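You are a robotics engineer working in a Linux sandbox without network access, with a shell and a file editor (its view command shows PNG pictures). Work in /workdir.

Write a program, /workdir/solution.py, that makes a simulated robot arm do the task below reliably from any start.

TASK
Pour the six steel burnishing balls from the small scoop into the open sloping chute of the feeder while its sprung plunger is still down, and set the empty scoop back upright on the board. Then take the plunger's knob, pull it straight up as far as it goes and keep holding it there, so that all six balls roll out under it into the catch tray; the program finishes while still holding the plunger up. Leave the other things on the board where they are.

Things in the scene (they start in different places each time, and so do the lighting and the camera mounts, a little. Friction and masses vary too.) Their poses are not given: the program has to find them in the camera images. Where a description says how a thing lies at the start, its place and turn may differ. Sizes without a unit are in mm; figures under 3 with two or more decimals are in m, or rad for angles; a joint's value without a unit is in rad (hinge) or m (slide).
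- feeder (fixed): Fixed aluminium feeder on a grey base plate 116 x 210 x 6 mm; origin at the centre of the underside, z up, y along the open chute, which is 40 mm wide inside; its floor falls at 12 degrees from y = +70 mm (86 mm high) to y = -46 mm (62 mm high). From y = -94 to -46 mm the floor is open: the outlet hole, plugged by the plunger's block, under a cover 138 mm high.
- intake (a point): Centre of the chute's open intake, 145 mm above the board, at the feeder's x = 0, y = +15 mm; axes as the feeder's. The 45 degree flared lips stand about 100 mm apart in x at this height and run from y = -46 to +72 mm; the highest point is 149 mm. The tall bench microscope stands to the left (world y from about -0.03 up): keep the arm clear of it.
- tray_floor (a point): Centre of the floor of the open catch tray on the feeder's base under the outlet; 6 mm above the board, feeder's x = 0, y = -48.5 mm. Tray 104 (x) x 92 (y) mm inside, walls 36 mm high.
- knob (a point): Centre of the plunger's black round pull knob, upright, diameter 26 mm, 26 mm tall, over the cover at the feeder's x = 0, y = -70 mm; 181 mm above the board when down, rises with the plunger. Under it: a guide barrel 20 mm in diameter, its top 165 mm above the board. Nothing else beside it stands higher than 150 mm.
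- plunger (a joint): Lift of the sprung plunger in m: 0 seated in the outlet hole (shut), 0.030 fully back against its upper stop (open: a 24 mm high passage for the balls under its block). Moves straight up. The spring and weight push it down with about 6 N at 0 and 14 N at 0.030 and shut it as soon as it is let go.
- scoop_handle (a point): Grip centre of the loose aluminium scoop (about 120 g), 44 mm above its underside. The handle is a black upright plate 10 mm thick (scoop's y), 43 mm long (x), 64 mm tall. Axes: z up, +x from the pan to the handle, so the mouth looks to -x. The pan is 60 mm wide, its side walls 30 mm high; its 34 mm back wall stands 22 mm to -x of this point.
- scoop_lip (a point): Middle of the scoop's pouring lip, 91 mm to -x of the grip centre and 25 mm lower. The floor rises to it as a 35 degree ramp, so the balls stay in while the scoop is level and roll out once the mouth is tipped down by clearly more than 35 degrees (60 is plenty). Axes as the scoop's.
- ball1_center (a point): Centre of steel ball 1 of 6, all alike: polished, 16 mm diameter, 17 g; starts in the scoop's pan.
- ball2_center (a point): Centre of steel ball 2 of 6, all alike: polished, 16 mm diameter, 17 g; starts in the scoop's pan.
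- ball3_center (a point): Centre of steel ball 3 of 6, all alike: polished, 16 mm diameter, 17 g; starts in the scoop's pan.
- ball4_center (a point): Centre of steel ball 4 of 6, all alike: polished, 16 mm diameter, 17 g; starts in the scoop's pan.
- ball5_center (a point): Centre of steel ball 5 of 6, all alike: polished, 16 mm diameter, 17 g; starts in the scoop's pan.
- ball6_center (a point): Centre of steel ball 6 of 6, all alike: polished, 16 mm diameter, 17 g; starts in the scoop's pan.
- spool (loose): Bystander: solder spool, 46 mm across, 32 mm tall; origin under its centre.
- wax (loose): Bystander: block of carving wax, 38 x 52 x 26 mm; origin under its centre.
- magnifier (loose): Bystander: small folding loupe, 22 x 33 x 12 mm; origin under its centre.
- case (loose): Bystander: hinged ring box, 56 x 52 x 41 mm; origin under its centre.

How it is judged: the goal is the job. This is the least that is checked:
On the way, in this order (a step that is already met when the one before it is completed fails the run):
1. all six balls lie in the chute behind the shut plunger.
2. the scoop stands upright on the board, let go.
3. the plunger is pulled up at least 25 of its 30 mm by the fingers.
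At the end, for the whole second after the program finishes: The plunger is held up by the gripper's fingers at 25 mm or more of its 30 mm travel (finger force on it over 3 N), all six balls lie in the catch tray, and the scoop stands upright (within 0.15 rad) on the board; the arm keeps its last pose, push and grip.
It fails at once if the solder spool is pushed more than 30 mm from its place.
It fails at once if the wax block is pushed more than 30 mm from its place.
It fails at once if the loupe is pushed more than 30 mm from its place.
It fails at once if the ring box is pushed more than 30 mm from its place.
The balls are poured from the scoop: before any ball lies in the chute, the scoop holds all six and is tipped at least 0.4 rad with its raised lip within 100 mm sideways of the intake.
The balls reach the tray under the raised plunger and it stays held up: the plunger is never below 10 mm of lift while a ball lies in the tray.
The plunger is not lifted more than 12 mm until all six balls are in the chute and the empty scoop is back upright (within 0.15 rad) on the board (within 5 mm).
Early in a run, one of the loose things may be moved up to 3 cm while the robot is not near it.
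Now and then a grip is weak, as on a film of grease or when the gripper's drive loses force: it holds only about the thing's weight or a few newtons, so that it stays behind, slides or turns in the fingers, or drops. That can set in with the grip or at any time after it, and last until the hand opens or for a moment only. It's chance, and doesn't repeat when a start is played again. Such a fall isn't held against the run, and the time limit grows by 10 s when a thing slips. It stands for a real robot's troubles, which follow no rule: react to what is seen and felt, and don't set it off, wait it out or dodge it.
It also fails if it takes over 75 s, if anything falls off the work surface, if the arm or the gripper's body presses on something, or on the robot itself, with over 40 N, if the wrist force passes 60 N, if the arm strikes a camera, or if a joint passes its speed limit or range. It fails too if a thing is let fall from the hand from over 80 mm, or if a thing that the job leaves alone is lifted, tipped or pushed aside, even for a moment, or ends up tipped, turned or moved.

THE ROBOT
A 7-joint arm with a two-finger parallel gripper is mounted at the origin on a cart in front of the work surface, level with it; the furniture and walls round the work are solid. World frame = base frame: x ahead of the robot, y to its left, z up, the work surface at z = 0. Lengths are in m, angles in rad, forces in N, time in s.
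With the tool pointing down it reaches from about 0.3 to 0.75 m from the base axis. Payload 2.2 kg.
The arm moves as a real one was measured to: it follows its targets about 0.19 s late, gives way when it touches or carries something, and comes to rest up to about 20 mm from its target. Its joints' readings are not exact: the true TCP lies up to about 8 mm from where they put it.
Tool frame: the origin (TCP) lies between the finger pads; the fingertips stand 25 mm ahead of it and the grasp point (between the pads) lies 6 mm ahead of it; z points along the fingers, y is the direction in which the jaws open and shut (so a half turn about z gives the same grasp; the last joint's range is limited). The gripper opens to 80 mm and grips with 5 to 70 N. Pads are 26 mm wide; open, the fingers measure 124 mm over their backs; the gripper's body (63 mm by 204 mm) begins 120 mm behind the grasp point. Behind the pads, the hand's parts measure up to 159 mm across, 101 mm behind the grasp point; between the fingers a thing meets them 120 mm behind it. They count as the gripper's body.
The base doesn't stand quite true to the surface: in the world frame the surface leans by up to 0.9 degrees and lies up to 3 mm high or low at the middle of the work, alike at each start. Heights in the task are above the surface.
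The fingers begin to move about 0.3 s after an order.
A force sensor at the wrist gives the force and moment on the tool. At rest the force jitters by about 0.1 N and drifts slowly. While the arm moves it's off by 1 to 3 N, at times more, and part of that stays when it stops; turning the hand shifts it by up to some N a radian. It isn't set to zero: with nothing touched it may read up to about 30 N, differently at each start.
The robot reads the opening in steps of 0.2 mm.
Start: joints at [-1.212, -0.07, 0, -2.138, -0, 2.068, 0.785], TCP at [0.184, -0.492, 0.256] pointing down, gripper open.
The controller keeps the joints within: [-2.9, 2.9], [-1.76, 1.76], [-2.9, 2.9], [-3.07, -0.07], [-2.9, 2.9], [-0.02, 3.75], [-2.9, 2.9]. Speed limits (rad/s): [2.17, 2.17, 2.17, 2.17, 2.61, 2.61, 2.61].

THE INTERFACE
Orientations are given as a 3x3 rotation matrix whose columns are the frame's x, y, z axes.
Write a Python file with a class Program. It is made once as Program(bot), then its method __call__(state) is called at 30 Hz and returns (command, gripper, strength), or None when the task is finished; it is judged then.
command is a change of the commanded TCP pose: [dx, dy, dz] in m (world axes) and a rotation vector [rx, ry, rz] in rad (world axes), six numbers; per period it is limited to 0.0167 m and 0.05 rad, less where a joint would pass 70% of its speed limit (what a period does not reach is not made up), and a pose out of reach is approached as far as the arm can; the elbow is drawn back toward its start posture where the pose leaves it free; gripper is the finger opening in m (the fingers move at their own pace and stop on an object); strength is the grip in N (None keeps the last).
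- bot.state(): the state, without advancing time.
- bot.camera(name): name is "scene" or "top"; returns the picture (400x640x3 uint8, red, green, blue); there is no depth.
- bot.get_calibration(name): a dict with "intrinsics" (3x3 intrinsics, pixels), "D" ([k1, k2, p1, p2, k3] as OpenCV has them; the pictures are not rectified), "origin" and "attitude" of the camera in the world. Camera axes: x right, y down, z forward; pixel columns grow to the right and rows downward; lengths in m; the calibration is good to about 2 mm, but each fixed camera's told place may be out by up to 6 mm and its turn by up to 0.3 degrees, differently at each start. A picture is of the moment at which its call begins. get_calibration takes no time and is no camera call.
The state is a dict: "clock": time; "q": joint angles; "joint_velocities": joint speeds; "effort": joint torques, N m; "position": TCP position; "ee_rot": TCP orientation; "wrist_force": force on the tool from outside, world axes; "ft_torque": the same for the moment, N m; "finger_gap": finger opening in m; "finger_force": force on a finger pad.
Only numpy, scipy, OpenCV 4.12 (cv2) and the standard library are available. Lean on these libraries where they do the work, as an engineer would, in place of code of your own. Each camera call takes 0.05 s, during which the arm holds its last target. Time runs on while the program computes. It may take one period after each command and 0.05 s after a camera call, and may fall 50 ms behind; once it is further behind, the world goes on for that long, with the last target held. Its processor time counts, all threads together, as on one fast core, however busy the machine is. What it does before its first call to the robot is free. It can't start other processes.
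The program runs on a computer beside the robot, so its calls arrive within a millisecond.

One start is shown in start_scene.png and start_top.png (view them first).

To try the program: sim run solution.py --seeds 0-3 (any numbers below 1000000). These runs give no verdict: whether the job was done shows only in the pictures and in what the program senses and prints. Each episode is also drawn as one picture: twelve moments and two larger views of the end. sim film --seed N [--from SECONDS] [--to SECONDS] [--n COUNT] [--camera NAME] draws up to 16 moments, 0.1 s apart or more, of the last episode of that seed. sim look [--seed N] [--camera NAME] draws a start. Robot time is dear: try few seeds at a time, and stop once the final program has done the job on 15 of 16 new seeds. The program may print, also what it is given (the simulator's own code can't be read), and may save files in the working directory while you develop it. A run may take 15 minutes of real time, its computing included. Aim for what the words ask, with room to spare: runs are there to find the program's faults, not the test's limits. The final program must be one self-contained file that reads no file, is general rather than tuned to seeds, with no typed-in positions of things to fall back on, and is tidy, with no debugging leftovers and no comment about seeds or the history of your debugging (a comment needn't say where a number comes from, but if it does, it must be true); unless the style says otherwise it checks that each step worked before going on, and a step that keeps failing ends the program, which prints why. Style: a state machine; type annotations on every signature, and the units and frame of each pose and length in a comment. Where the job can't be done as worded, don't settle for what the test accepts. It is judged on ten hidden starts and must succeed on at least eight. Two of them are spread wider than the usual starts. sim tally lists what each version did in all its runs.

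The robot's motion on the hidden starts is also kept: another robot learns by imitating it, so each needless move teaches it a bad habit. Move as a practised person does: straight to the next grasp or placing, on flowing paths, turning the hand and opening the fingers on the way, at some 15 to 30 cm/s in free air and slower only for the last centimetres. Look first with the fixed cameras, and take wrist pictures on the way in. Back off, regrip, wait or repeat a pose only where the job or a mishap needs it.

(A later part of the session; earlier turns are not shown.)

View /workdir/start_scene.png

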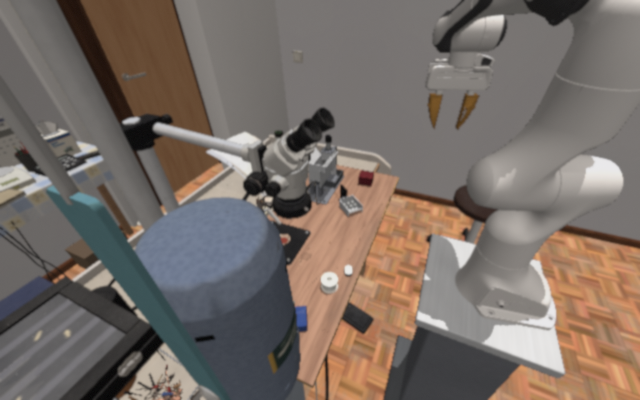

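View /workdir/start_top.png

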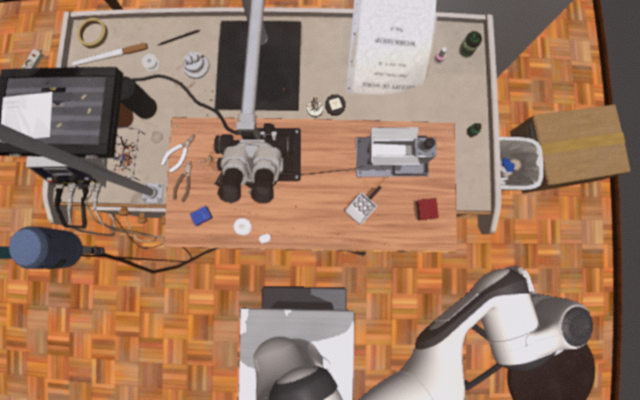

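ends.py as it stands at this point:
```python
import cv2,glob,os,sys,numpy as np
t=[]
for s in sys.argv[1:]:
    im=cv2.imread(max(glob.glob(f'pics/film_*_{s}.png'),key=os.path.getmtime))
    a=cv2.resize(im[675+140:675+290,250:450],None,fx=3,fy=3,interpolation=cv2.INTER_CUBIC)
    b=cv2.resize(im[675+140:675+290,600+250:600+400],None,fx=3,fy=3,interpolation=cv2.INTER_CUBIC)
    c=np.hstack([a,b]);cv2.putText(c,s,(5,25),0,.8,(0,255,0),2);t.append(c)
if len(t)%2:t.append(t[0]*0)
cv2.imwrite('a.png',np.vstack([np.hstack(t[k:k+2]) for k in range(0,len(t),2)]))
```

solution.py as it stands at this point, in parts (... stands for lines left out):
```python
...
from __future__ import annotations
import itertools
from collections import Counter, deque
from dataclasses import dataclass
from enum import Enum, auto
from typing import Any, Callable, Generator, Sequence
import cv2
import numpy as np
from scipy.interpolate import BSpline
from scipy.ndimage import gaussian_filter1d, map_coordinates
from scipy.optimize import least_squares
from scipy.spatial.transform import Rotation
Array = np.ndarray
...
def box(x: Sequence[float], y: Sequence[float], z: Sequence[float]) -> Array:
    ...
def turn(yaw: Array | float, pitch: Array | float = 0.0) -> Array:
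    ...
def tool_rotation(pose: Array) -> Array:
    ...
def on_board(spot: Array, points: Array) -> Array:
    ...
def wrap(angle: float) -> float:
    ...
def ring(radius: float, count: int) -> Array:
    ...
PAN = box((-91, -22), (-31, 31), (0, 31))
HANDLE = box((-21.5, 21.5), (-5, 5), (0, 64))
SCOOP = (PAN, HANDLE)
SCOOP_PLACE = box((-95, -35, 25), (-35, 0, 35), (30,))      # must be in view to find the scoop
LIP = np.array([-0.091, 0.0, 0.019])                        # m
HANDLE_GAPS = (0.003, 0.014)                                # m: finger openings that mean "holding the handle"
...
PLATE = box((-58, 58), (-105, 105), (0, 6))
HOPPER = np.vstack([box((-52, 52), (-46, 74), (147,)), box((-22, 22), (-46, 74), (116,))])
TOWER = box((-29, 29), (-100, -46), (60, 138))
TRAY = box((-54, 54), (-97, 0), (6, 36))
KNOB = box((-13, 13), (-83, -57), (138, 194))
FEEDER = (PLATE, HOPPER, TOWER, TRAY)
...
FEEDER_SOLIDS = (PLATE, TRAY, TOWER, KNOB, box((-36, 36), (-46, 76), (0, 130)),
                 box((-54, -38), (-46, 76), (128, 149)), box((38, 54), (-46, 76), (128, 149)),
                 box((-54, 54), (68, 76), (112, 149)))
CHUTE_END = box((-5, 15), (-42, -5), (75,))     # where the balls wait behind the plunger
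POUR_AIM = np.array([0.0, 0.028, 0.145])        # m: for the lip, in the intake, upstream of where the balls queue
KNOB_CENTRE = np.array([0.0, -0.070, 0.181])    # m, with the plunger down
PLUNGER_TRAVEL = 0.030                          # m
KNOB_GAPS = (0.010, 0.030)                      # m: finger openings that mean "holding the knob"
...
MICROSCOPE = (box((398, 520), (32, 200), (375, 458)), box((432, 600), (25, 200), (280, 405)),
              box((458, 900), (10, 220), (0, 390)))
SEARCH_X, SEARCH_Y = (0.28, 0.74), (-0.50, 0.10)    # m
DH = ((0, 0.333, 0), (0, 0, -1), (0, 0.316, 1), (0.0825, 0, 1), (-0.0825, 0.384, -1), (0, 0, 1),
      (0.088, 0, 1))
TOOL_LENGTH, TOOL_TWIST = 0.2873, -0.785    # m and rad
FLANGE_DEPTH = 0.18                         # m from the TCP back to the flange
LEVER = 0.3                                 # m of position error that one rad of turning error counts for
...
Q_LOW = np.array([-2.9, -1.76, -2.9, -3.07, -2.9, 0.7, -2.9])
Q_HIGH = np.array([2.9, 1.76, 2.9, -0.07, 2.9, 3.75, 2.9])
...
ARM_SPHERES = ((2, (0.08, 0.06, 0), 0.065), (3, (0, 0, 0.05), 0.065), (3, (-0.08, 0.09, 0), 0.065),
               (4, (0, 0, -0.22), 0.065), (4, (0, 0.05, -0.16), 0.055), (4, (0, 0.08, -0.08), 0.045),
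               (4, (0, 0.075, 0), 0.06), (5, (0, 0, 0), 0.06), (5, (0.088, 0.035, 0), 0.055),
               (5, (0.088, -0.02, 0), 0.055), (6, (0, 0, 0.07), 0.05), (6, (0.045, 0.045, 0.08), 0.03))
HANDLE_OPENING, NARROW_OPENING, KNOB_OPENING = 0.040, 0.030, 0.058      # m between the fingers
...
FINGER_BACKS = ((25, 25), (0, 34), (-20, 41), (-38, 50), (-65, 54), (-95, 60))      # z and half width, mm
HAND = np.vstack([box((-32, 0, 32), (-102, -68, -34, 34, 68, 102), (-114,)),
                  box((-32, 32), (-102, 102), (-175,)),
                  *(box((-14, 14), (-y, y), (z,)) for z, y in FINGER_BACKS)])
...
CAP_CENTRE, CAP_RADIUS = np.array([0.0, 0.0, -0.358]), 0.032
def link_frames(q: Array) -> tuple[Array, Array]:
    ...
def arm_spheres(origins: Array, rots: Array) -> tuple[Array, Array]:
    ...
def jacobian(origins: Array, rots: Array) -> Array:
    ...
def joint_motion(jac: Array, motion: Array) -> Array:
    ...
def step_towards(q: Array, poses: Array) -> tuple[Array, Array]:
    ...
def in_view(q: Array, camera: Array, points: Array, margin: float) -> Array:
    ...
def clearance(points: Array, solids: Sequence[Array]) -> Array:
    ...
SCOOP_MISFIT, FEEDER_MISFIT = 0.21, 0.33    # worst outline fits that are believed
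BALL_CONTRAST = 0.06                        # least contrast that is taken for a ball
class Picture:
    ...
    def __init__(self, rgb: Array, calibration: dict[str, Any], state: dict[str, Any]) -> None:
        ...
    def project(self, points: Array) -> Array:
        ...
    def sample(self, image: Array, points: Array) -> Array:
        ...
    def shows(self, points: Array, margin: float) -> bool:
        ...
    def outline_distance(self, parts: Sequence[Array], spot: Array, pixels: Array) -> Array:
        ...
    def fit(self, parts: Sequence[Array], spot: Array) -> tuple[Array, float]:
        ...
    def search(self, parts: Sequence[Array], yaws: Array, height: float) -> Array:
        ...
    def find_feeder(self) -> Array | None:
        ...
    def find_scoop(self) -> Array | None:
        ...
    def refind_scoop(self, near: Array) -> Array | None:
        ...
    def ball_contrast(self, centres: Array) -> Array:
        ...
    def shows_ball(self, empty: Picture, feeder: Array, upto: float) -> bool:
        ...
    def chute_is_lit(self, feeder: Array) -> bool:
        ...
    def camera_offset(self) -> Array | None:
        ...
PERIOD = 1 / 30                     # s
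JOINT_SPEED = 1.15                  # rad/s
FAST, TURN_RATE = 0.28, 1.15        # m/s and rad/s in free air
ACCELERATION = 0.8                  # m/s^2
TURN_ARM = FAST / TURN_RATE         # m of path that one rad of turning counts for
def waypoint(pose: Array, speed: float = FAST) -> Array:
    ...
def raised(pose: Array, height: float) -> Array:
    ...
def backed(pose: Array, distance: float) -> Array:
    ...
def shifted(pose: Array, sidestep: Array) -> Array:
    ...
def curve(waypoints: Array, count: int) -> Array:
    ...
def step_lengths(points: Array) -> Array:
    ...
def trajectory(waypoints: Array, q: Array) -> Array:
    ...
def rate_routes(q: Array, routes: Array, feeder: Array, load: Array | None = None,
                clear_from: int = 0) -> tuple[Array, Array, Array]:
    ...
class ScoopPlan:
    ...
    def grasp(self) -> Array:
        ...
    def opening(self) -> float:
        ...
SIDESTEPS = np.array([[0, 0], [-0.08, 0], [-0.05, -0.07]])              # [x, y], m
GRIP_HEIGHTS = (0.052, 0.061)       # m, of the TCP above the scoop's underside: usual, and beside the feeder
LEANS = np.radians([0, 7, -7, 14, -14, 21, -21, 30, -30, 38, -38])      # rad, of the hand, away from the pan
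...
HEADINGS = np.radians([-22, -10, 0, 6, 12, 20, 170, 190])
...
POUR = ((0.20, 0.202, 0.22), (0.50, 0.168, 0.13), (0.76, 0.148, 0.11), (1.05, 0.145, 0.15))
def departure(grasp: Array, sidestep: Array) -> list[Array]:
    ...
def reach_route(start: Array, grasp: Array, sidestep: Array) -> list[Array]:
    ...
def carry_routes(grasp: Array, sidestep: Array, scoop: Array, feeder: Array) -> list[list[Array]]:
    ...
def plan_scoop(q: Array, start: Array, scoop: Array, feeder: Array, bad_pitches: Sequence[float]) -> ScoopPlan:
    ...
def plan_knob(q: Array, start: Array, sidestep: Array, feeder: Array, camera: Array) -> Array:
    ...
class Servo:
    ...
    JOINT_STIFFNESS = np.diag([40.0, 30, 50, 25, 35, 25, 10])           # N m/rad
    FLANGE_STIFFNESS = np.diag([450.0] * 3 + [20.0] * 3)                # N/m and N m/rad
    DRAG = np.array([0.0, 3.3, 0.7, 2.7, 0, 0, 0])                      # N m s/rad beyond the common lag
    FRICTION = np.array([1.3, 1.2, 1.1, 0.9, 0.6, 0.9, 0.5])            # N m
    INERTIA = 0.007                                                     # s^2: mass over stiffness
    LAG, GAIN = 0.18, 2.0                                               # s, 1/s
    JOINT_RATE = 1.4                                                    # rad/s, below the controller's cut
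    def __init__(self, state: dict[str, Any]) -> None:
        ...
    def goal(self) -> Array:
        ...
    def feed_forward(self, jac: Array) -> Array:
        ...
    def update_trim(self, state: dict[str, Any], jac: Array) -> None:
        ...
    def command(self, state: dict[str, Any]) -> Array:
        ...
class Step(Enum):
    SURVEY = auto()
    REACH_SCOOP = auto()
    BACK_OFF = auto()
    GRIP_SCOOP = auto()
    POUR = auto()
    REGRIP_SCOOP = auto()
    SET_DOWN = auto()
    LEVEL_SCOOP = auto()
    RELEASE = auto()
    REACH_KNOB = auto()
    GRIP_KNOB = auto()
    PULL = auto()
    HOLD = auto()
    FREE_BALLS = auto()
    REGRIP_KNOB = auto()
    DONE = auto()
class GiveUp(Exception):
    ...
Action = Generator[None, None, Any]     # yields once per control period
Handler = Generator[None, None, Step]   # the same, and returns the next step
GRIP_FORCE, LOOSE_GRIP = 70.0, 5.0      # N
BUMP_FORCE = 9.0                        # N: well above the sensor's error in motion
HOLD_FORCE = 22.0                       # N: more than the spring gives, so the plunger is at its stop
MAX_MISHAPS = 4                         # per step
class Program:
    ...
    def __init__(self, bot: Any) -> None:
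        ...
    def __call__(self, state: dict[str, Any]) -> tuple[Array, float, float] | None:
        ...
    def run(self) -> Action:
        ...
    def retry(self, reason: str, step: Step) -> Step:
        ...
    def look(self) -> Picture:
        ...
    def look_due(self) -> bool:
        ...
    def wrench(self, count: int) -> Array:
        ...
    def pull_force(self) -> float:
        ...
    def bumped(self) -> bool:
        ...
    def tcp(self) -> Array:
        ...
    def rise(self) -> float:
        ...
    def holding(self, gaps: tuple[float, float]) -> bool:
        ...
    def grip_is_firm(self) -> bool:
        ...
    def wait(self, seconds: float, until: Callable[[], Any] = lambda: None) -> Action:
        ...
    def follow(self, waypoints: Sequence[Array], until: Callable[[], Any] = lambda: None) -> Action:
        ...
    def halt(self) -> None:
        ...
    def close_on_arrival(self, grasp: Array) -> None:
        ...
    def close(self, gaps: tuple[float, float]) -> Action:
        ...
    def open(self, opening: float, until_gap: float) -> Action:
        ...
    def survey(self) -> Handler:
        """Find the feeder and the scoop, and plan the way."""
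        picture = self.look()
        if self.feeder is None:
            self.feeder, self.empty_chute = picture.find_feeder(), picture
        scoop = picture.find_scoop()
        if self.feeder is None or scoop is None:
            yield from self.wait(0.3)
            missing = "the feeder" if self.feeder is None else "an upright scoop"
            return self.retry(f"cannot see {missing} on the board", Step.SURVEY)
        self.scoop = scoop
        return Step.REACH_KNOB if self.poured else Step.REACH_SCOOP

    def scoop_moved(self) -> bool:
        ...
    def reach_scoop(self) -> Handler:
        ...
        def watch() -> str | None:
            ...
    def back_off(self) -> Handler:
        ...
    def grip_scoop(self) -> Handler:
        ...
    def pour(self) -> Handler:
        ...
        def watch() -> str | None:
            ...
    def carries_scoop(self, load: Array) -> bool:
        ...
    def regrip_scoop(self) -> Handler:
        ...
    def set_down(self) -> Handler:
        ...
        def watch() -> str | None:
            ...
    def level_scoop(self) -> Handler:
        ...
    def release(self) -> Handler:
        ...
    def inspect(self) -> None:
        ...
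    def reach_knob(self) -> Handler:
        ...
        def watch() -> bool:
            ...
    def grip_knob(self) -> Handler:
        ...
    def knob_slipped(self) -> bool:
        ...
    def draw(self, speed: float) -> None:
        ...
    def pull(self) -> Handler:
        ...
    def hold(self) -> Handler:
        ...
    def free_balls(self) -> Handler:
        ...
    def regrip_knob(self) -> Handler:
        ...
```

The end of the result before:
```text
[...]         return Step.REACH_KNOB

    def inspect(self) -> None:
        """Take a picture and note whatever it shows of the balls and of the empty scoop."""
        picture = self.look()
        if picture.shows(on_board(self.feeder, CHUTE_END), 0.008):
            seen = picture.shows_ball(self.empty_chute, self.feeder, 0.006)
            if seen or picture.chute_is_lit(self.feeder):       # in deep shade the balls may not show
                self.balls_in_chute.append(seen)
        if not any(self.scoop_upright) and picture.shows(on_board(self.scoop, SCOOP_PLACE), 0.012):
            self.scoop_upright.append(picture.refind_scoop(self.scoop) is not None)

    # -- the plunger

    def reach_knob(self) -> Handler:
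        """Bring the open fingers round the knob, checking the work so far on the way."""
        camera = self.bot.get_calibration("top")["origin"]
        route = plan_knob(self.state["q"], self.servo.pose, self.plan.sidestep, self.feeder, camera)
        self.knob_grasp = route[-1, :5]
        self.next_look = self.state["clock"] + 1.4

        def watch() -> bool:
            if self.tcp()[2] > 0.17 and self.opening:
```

```bash
cd /workdir && sed -i 's/"""Find the feeder and the scoop, and plan the way."""/"""Find the feeder and the scoop."""/' solution.py && md5sum solution.py && sim run solution.py --seeds 230-233 | grep -v drawn; sim tally | tail -1; python3 ends.py 230 231 232 233
```

View /workdir/a.png

```text
f4eee1de1d40f13eaf14cf3ed15e8c3d  solution.py
seed 230: ran (20.01 s, 0.42 s of it while the program computed)
  peaks (forces smoothed over 0.04 s; joint_speed as a share of its limit): {'wrist_N': 23.07, 'joint_speed': 0.45}
  printed:
    Done: the plunger is held at its upper stop.
seed 231: ran (23.54 s, 0.42 s of it while the program computed)
  peaks (forces smoothed over 0.04 s; joint_speed as a share of its limit): {'wrist_N': 23.8, 'joint_speed': 0.47}
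  printed:
    Done: the plunger is held at its upper stop.
seed 232: ran (24.82 s, 0.43 s of it while the program computed)
  peaks (forces smoothed over 0.04 s; joint_speed as a share of its limit): {'wrist_N': 23.82, 'joint_speed': 0.48}
  printed:
    Done: the plunger is held at its upper stop.
seed 233: ran (20.69 s, 0.44 s of it while the program computed)
  peaks (forces smoothed over 0.04 s; joint_speed as a share of its limit): {'wrist_N': 23.16, 'joint_speed': 0.63}
  printed:
    Done: the plunger is held at its upper stop.
4 run
version 22, solution.py as it stands: 4 runs, on seeds 230-233; peak wrist force 24 N, highest fall 55 mm, largest shift of a thing to be left alone 0 mm
```

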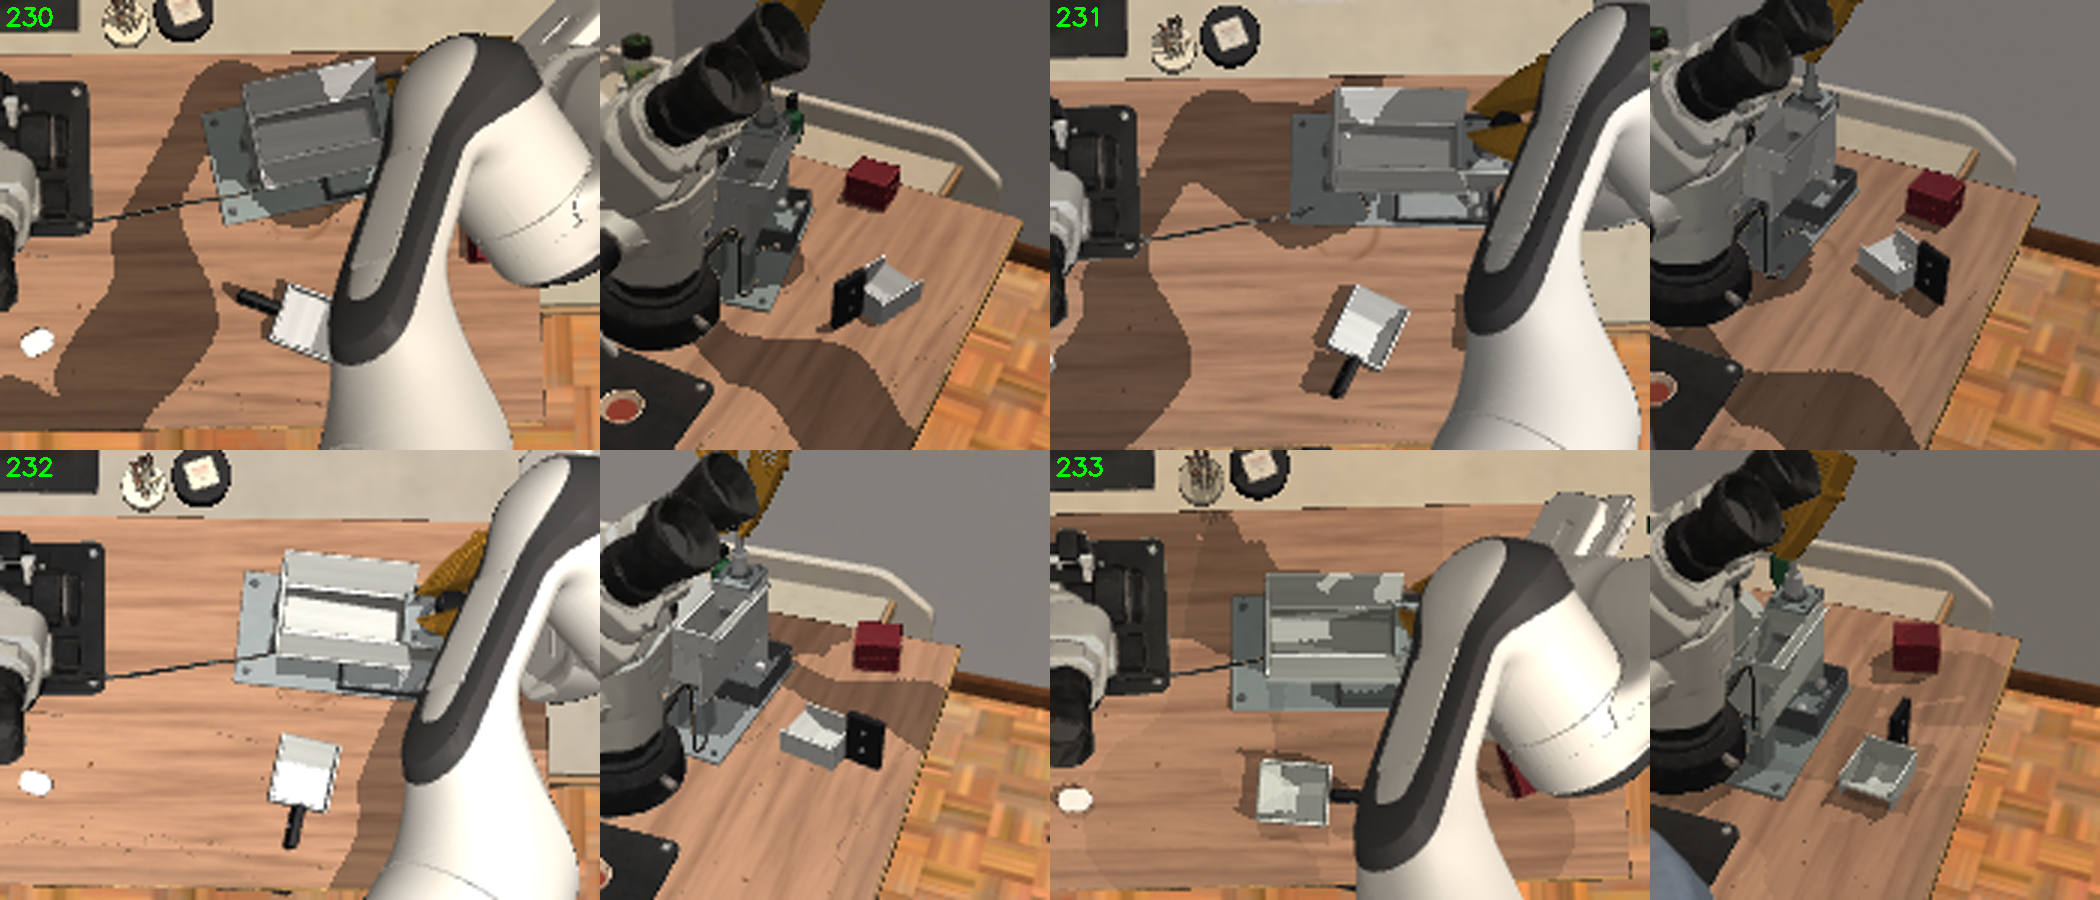

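```bash
cd /workdir && sim run solution.py --seeds 234-237 | grep -v drawn; sim tally | tail -1; python3 ends.py 234 235 236 237
```

View /workdir/a.png

```text
seed 234: ran (20.88 s, 0.43 s of it while the program computed)
  peaks (forces smoothed over 0.04 s; joint_speed as a share of its limit): {'wrist_N': 22.28, 'joint_speed': 0.52}
  printed:
    Done: the plunger is held at its upper stop.
seed 235: ran (20.94 s, 0.42 s of it while the program computed)
  peaks (forces smoothed over 0.04 s; joint_speed as a share of its limit): {'wrist_N': 23.32, 'joint_speed': 0.58}
  printed:
    Done: the plunger is held at its upper stop.
seed 236: ran (20.72 s, 0.41 s of it while the program computed)
  peaks (forces smoothed over 0.04 s; joint_speed as a share of its limit): {'wrist_N': 23.66, 'joint_speed': 0.57}
  printed:
    Done: the plunger is held at its upper stop.
seed 237: ran (22.82 s, 0.4 s of it while the program computed)
  peaks (forces smoothed over 0.04 s; joint_speed as a share of its limit): {'wrist_N': 21.78, 'joint_speed': 0.47}
  printed:
    Done: the plunger is held at its upper stop.
4 run
version 22, solution.py as it stands: 8 runs, on seeds 230-237; peak wrist force 24 N, highest fall 63 mm, largest shift of a thing to be left alone 0 mm
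```

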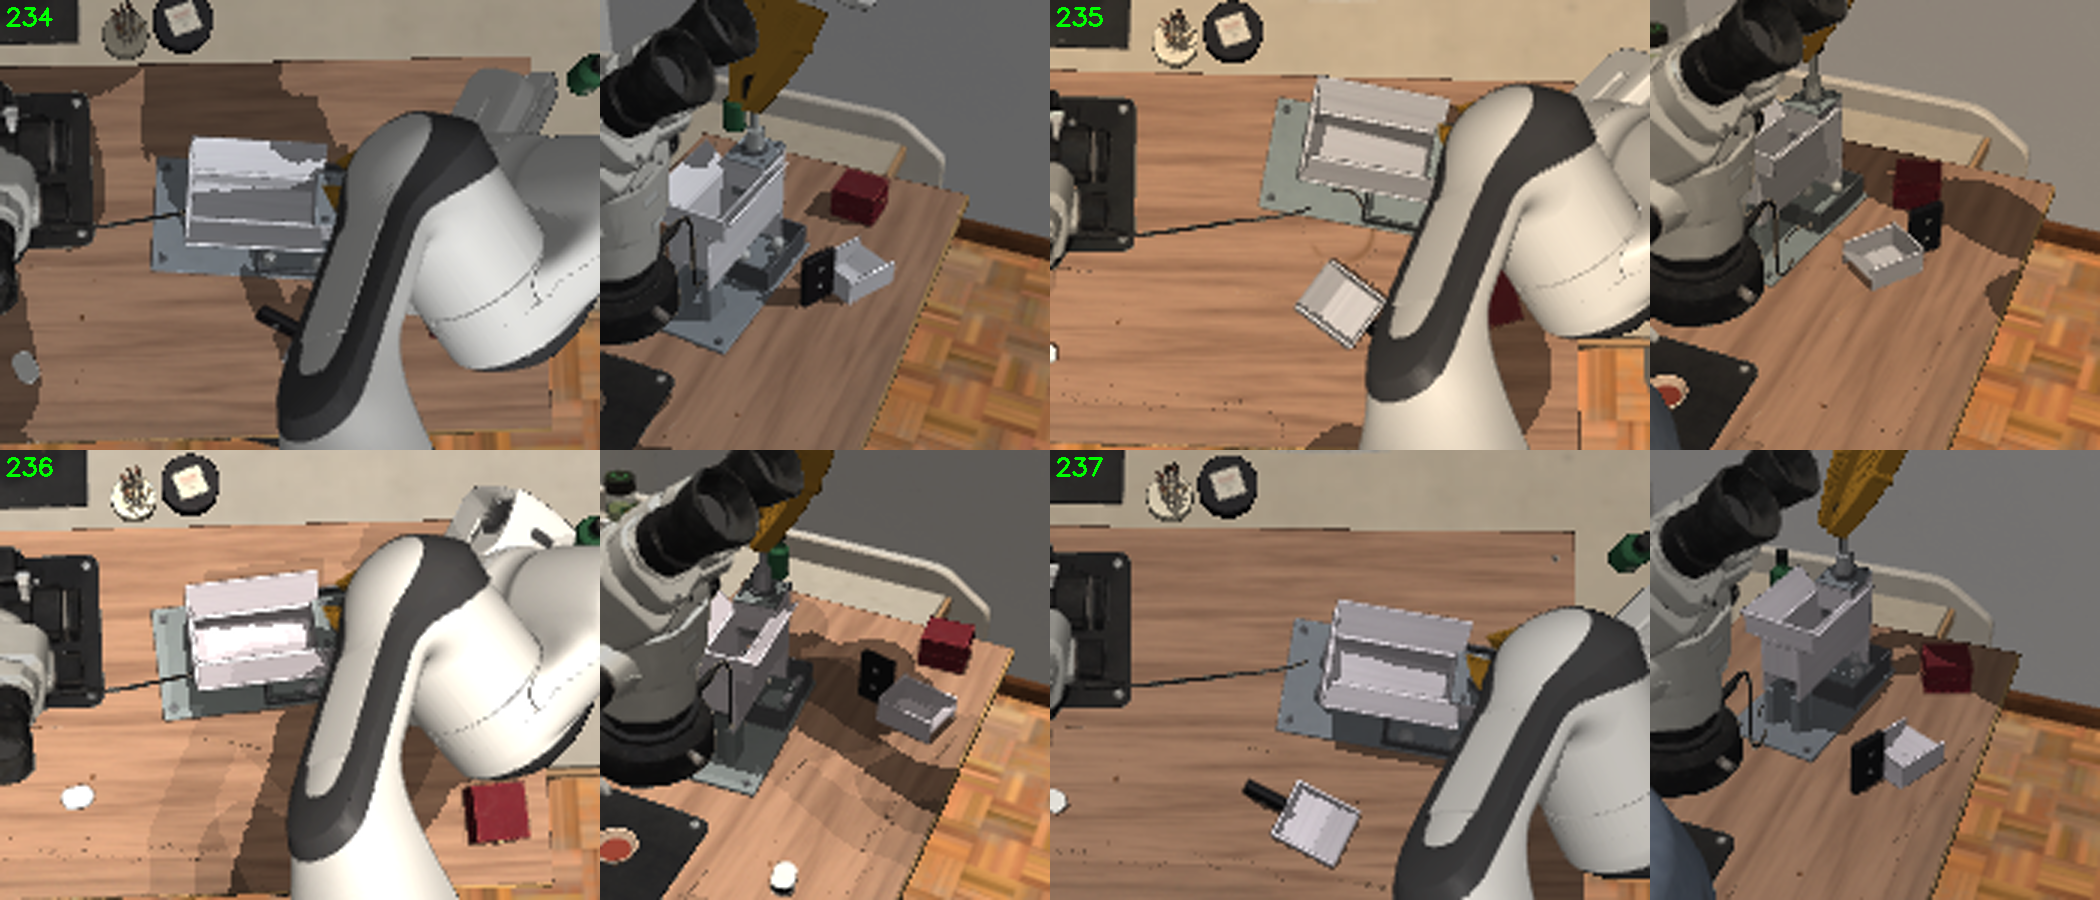

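```bash
cd /workdir && sim run solution.py --seeds 238-241 | grep -v drawn; sim tally | tail -1; python3 ends.py 238 239 240 241
```

View /workdir/a.png

```text
seed 238: ran (21.4 s, 0.42 s of it while the program computed)
  peaks (forces smoothed over 0.04 s; joint_speed as a share of its limit): {'wrist_N': 23.05, 'joint_speed': 0.59}
  printed:
    Done: the plunger is held at its upper stop.
seed 239: ran (21.5 s, 0.38 s of it while the program computed)
  peaks (forces smoothed over 0.04 s; joint_speed as a share of its limit): {'wrist_N': 23.02, 'joint_speed': 0.48}
  printed:
    Done: the plunger is held at its upper stop.
seed 240: ran (22.91 s, 0.42 s of it while the program computed)
  peaks (forces smoothed over 0.04 s; joint_speed as a share of its limit): {'wrist_N': 23.21, 'joint_speed': 0.48}
  printed:
    Done: the plunger is held at its upper stop.
seed 241: ran (21.49 s, 0.42 s of it while the program computed)
  peaks (forces smoothed over 0.04 s; joint_speed as a share of its limit): {'wrist_N': 23.98, 'joint_speed': 0.62}
  printed:
    Done: the plunger is held at its upper stop.
4 run
version 22, solution.py as it stands: 12 runs, on seeds 230-241; peak wrist force 24 N, highest fall 63 mm, largest shift of a thing to be left alone 0 mm
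```

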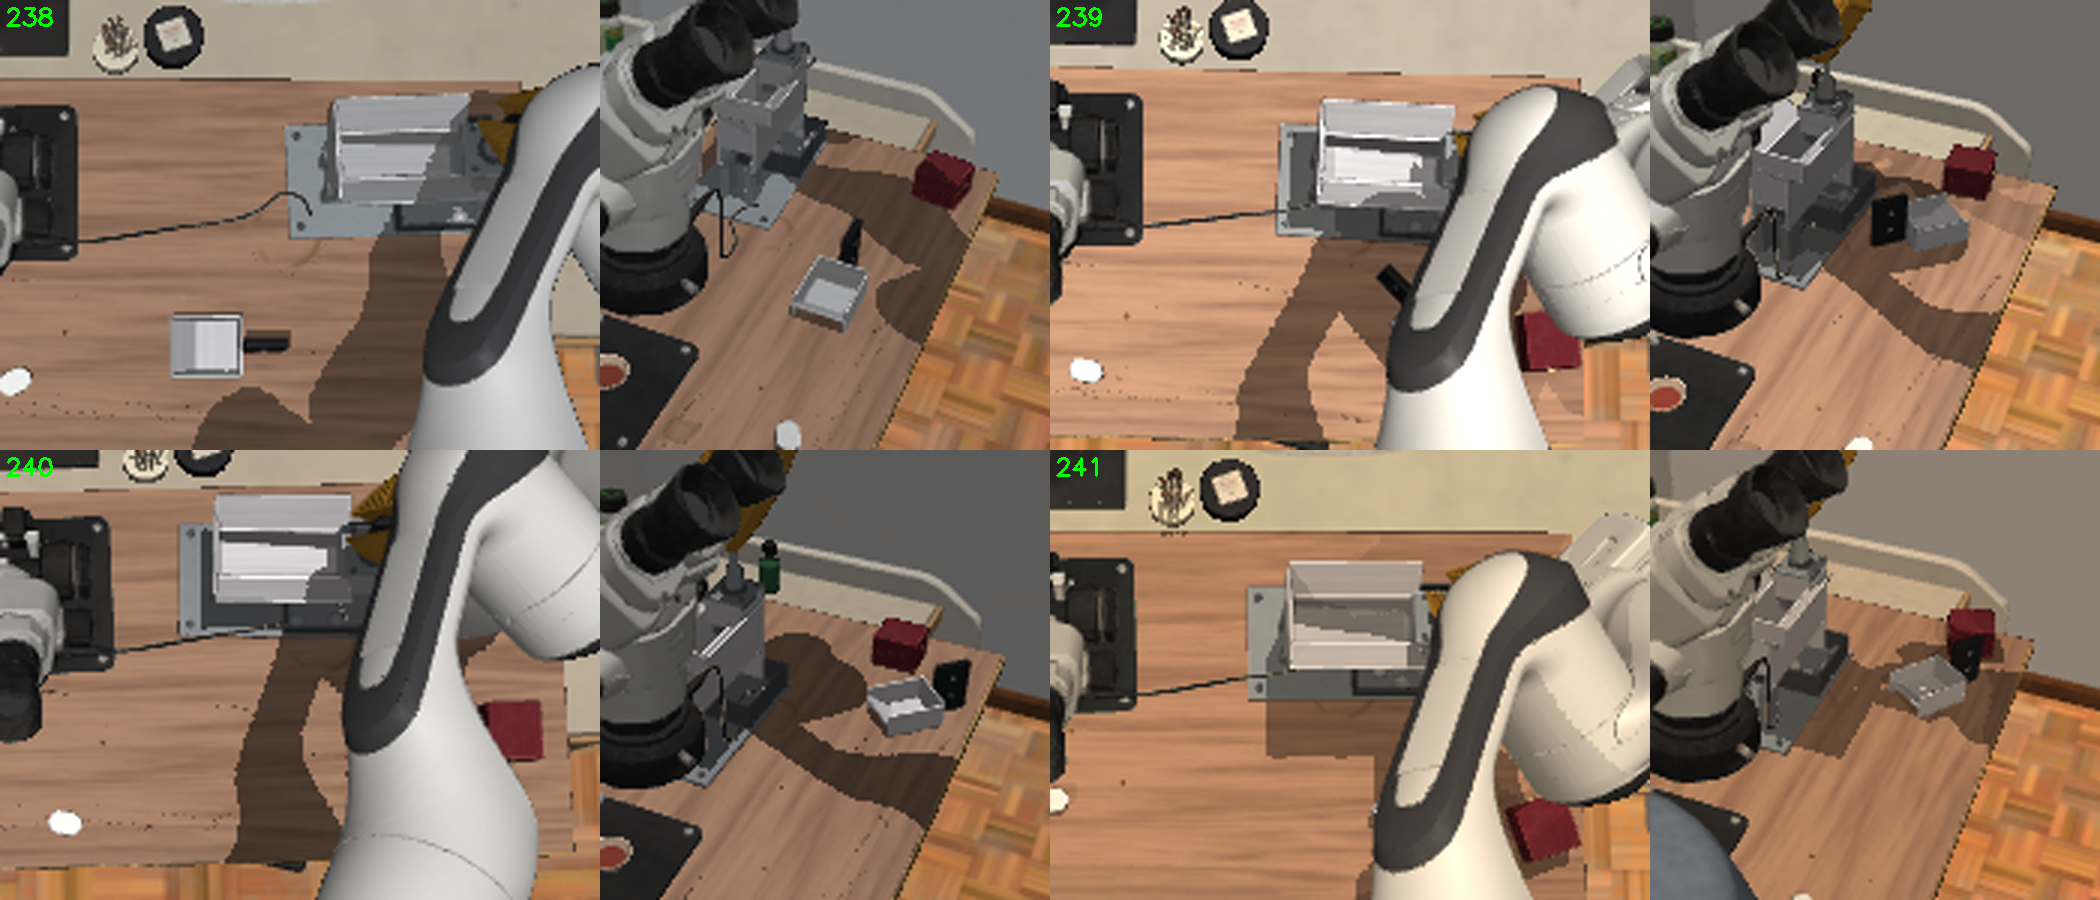

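```bash
cd /workdir && sim run solution.py --seeds 242-245 | grep -v drawn; sim tally | tail -1; python3 ends.py 242 243 244 245; md5sum solution.py
```

View /workdir/a.png

```text
seed 242: ran (23.92 s, 0.42 s of it while the program computed)
  peaks (forces smoothed over 0.04 s; joint_speed as a share of its limit): {'wrist_N': 23.02, 'joint_speed': 0.49}
  printed:
    Done: the plunger is held at its upper stop.
seed 243: ran (22.21 s, 0.44 s of it while the program computed)
  peaks (forces smoothed over 0.04 s; joint_speed as a share of its limit): {'wrist_N': 23.55, 'joint_speed': 0.46}
  printed:
    Done: the plunger is held at its upper stop.
seed 244: ran (23.92 s, 0.38 s of it while the program computed)
  peaks (forces smoothed over 0.04 s; joint_speed as a share of its limit): {'wrist_N': 23.39, 'joint_speed': 0.49}
  printed:
    Done: the plunger is held at its upper stop.
seed 245: ran (20.33 s, 0.42 s of it while the program computed)
  peaks (forces smoothed over 0.04 s; joint_speed as a share of its limit): {'wrist_N': 23.31, 'joint_speed': 0.5}
  printed:
    Done: the plunger is held at its upper stop.
4 run
version 22, solution.py as it stands: 16 runs, on seeds 230-245; peak wrist force 24 N, highest fall 63 mm, largest shift of a thing to be left alone 0 mm
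f4eee1de1d40f13eaf14cf3ed15e8c3d  solution.py
```

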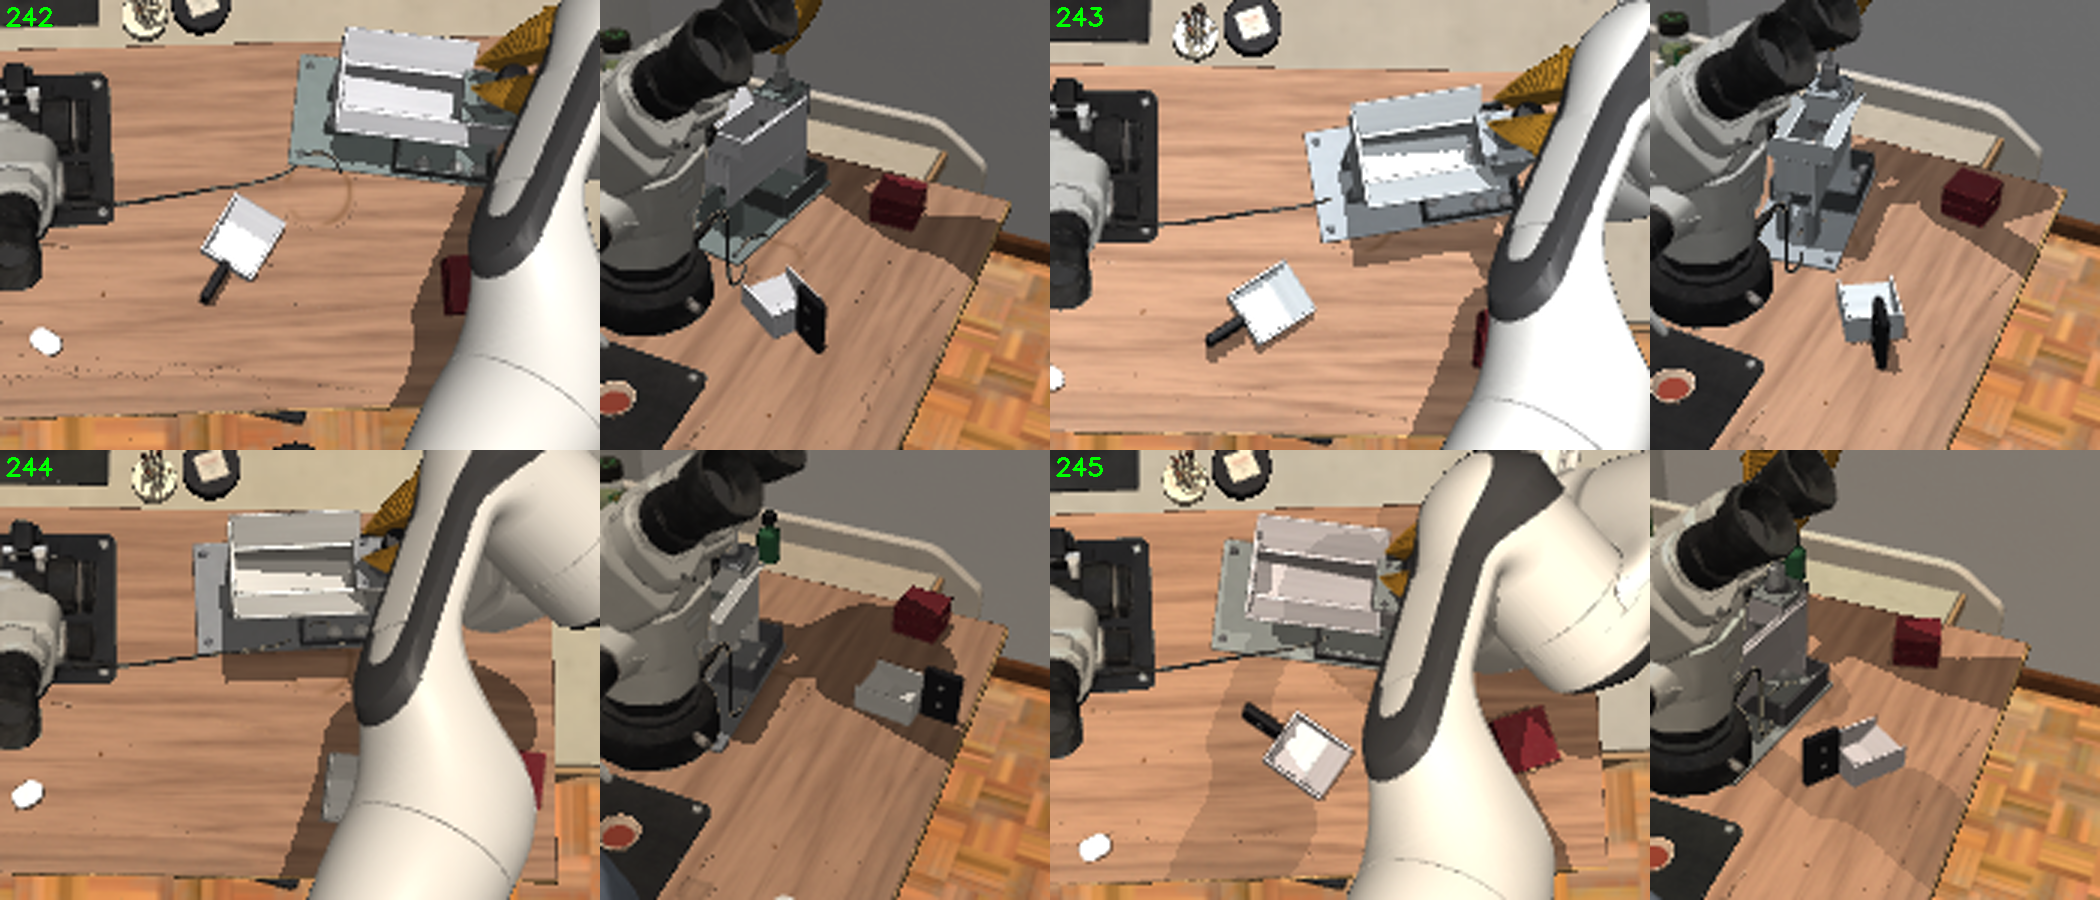

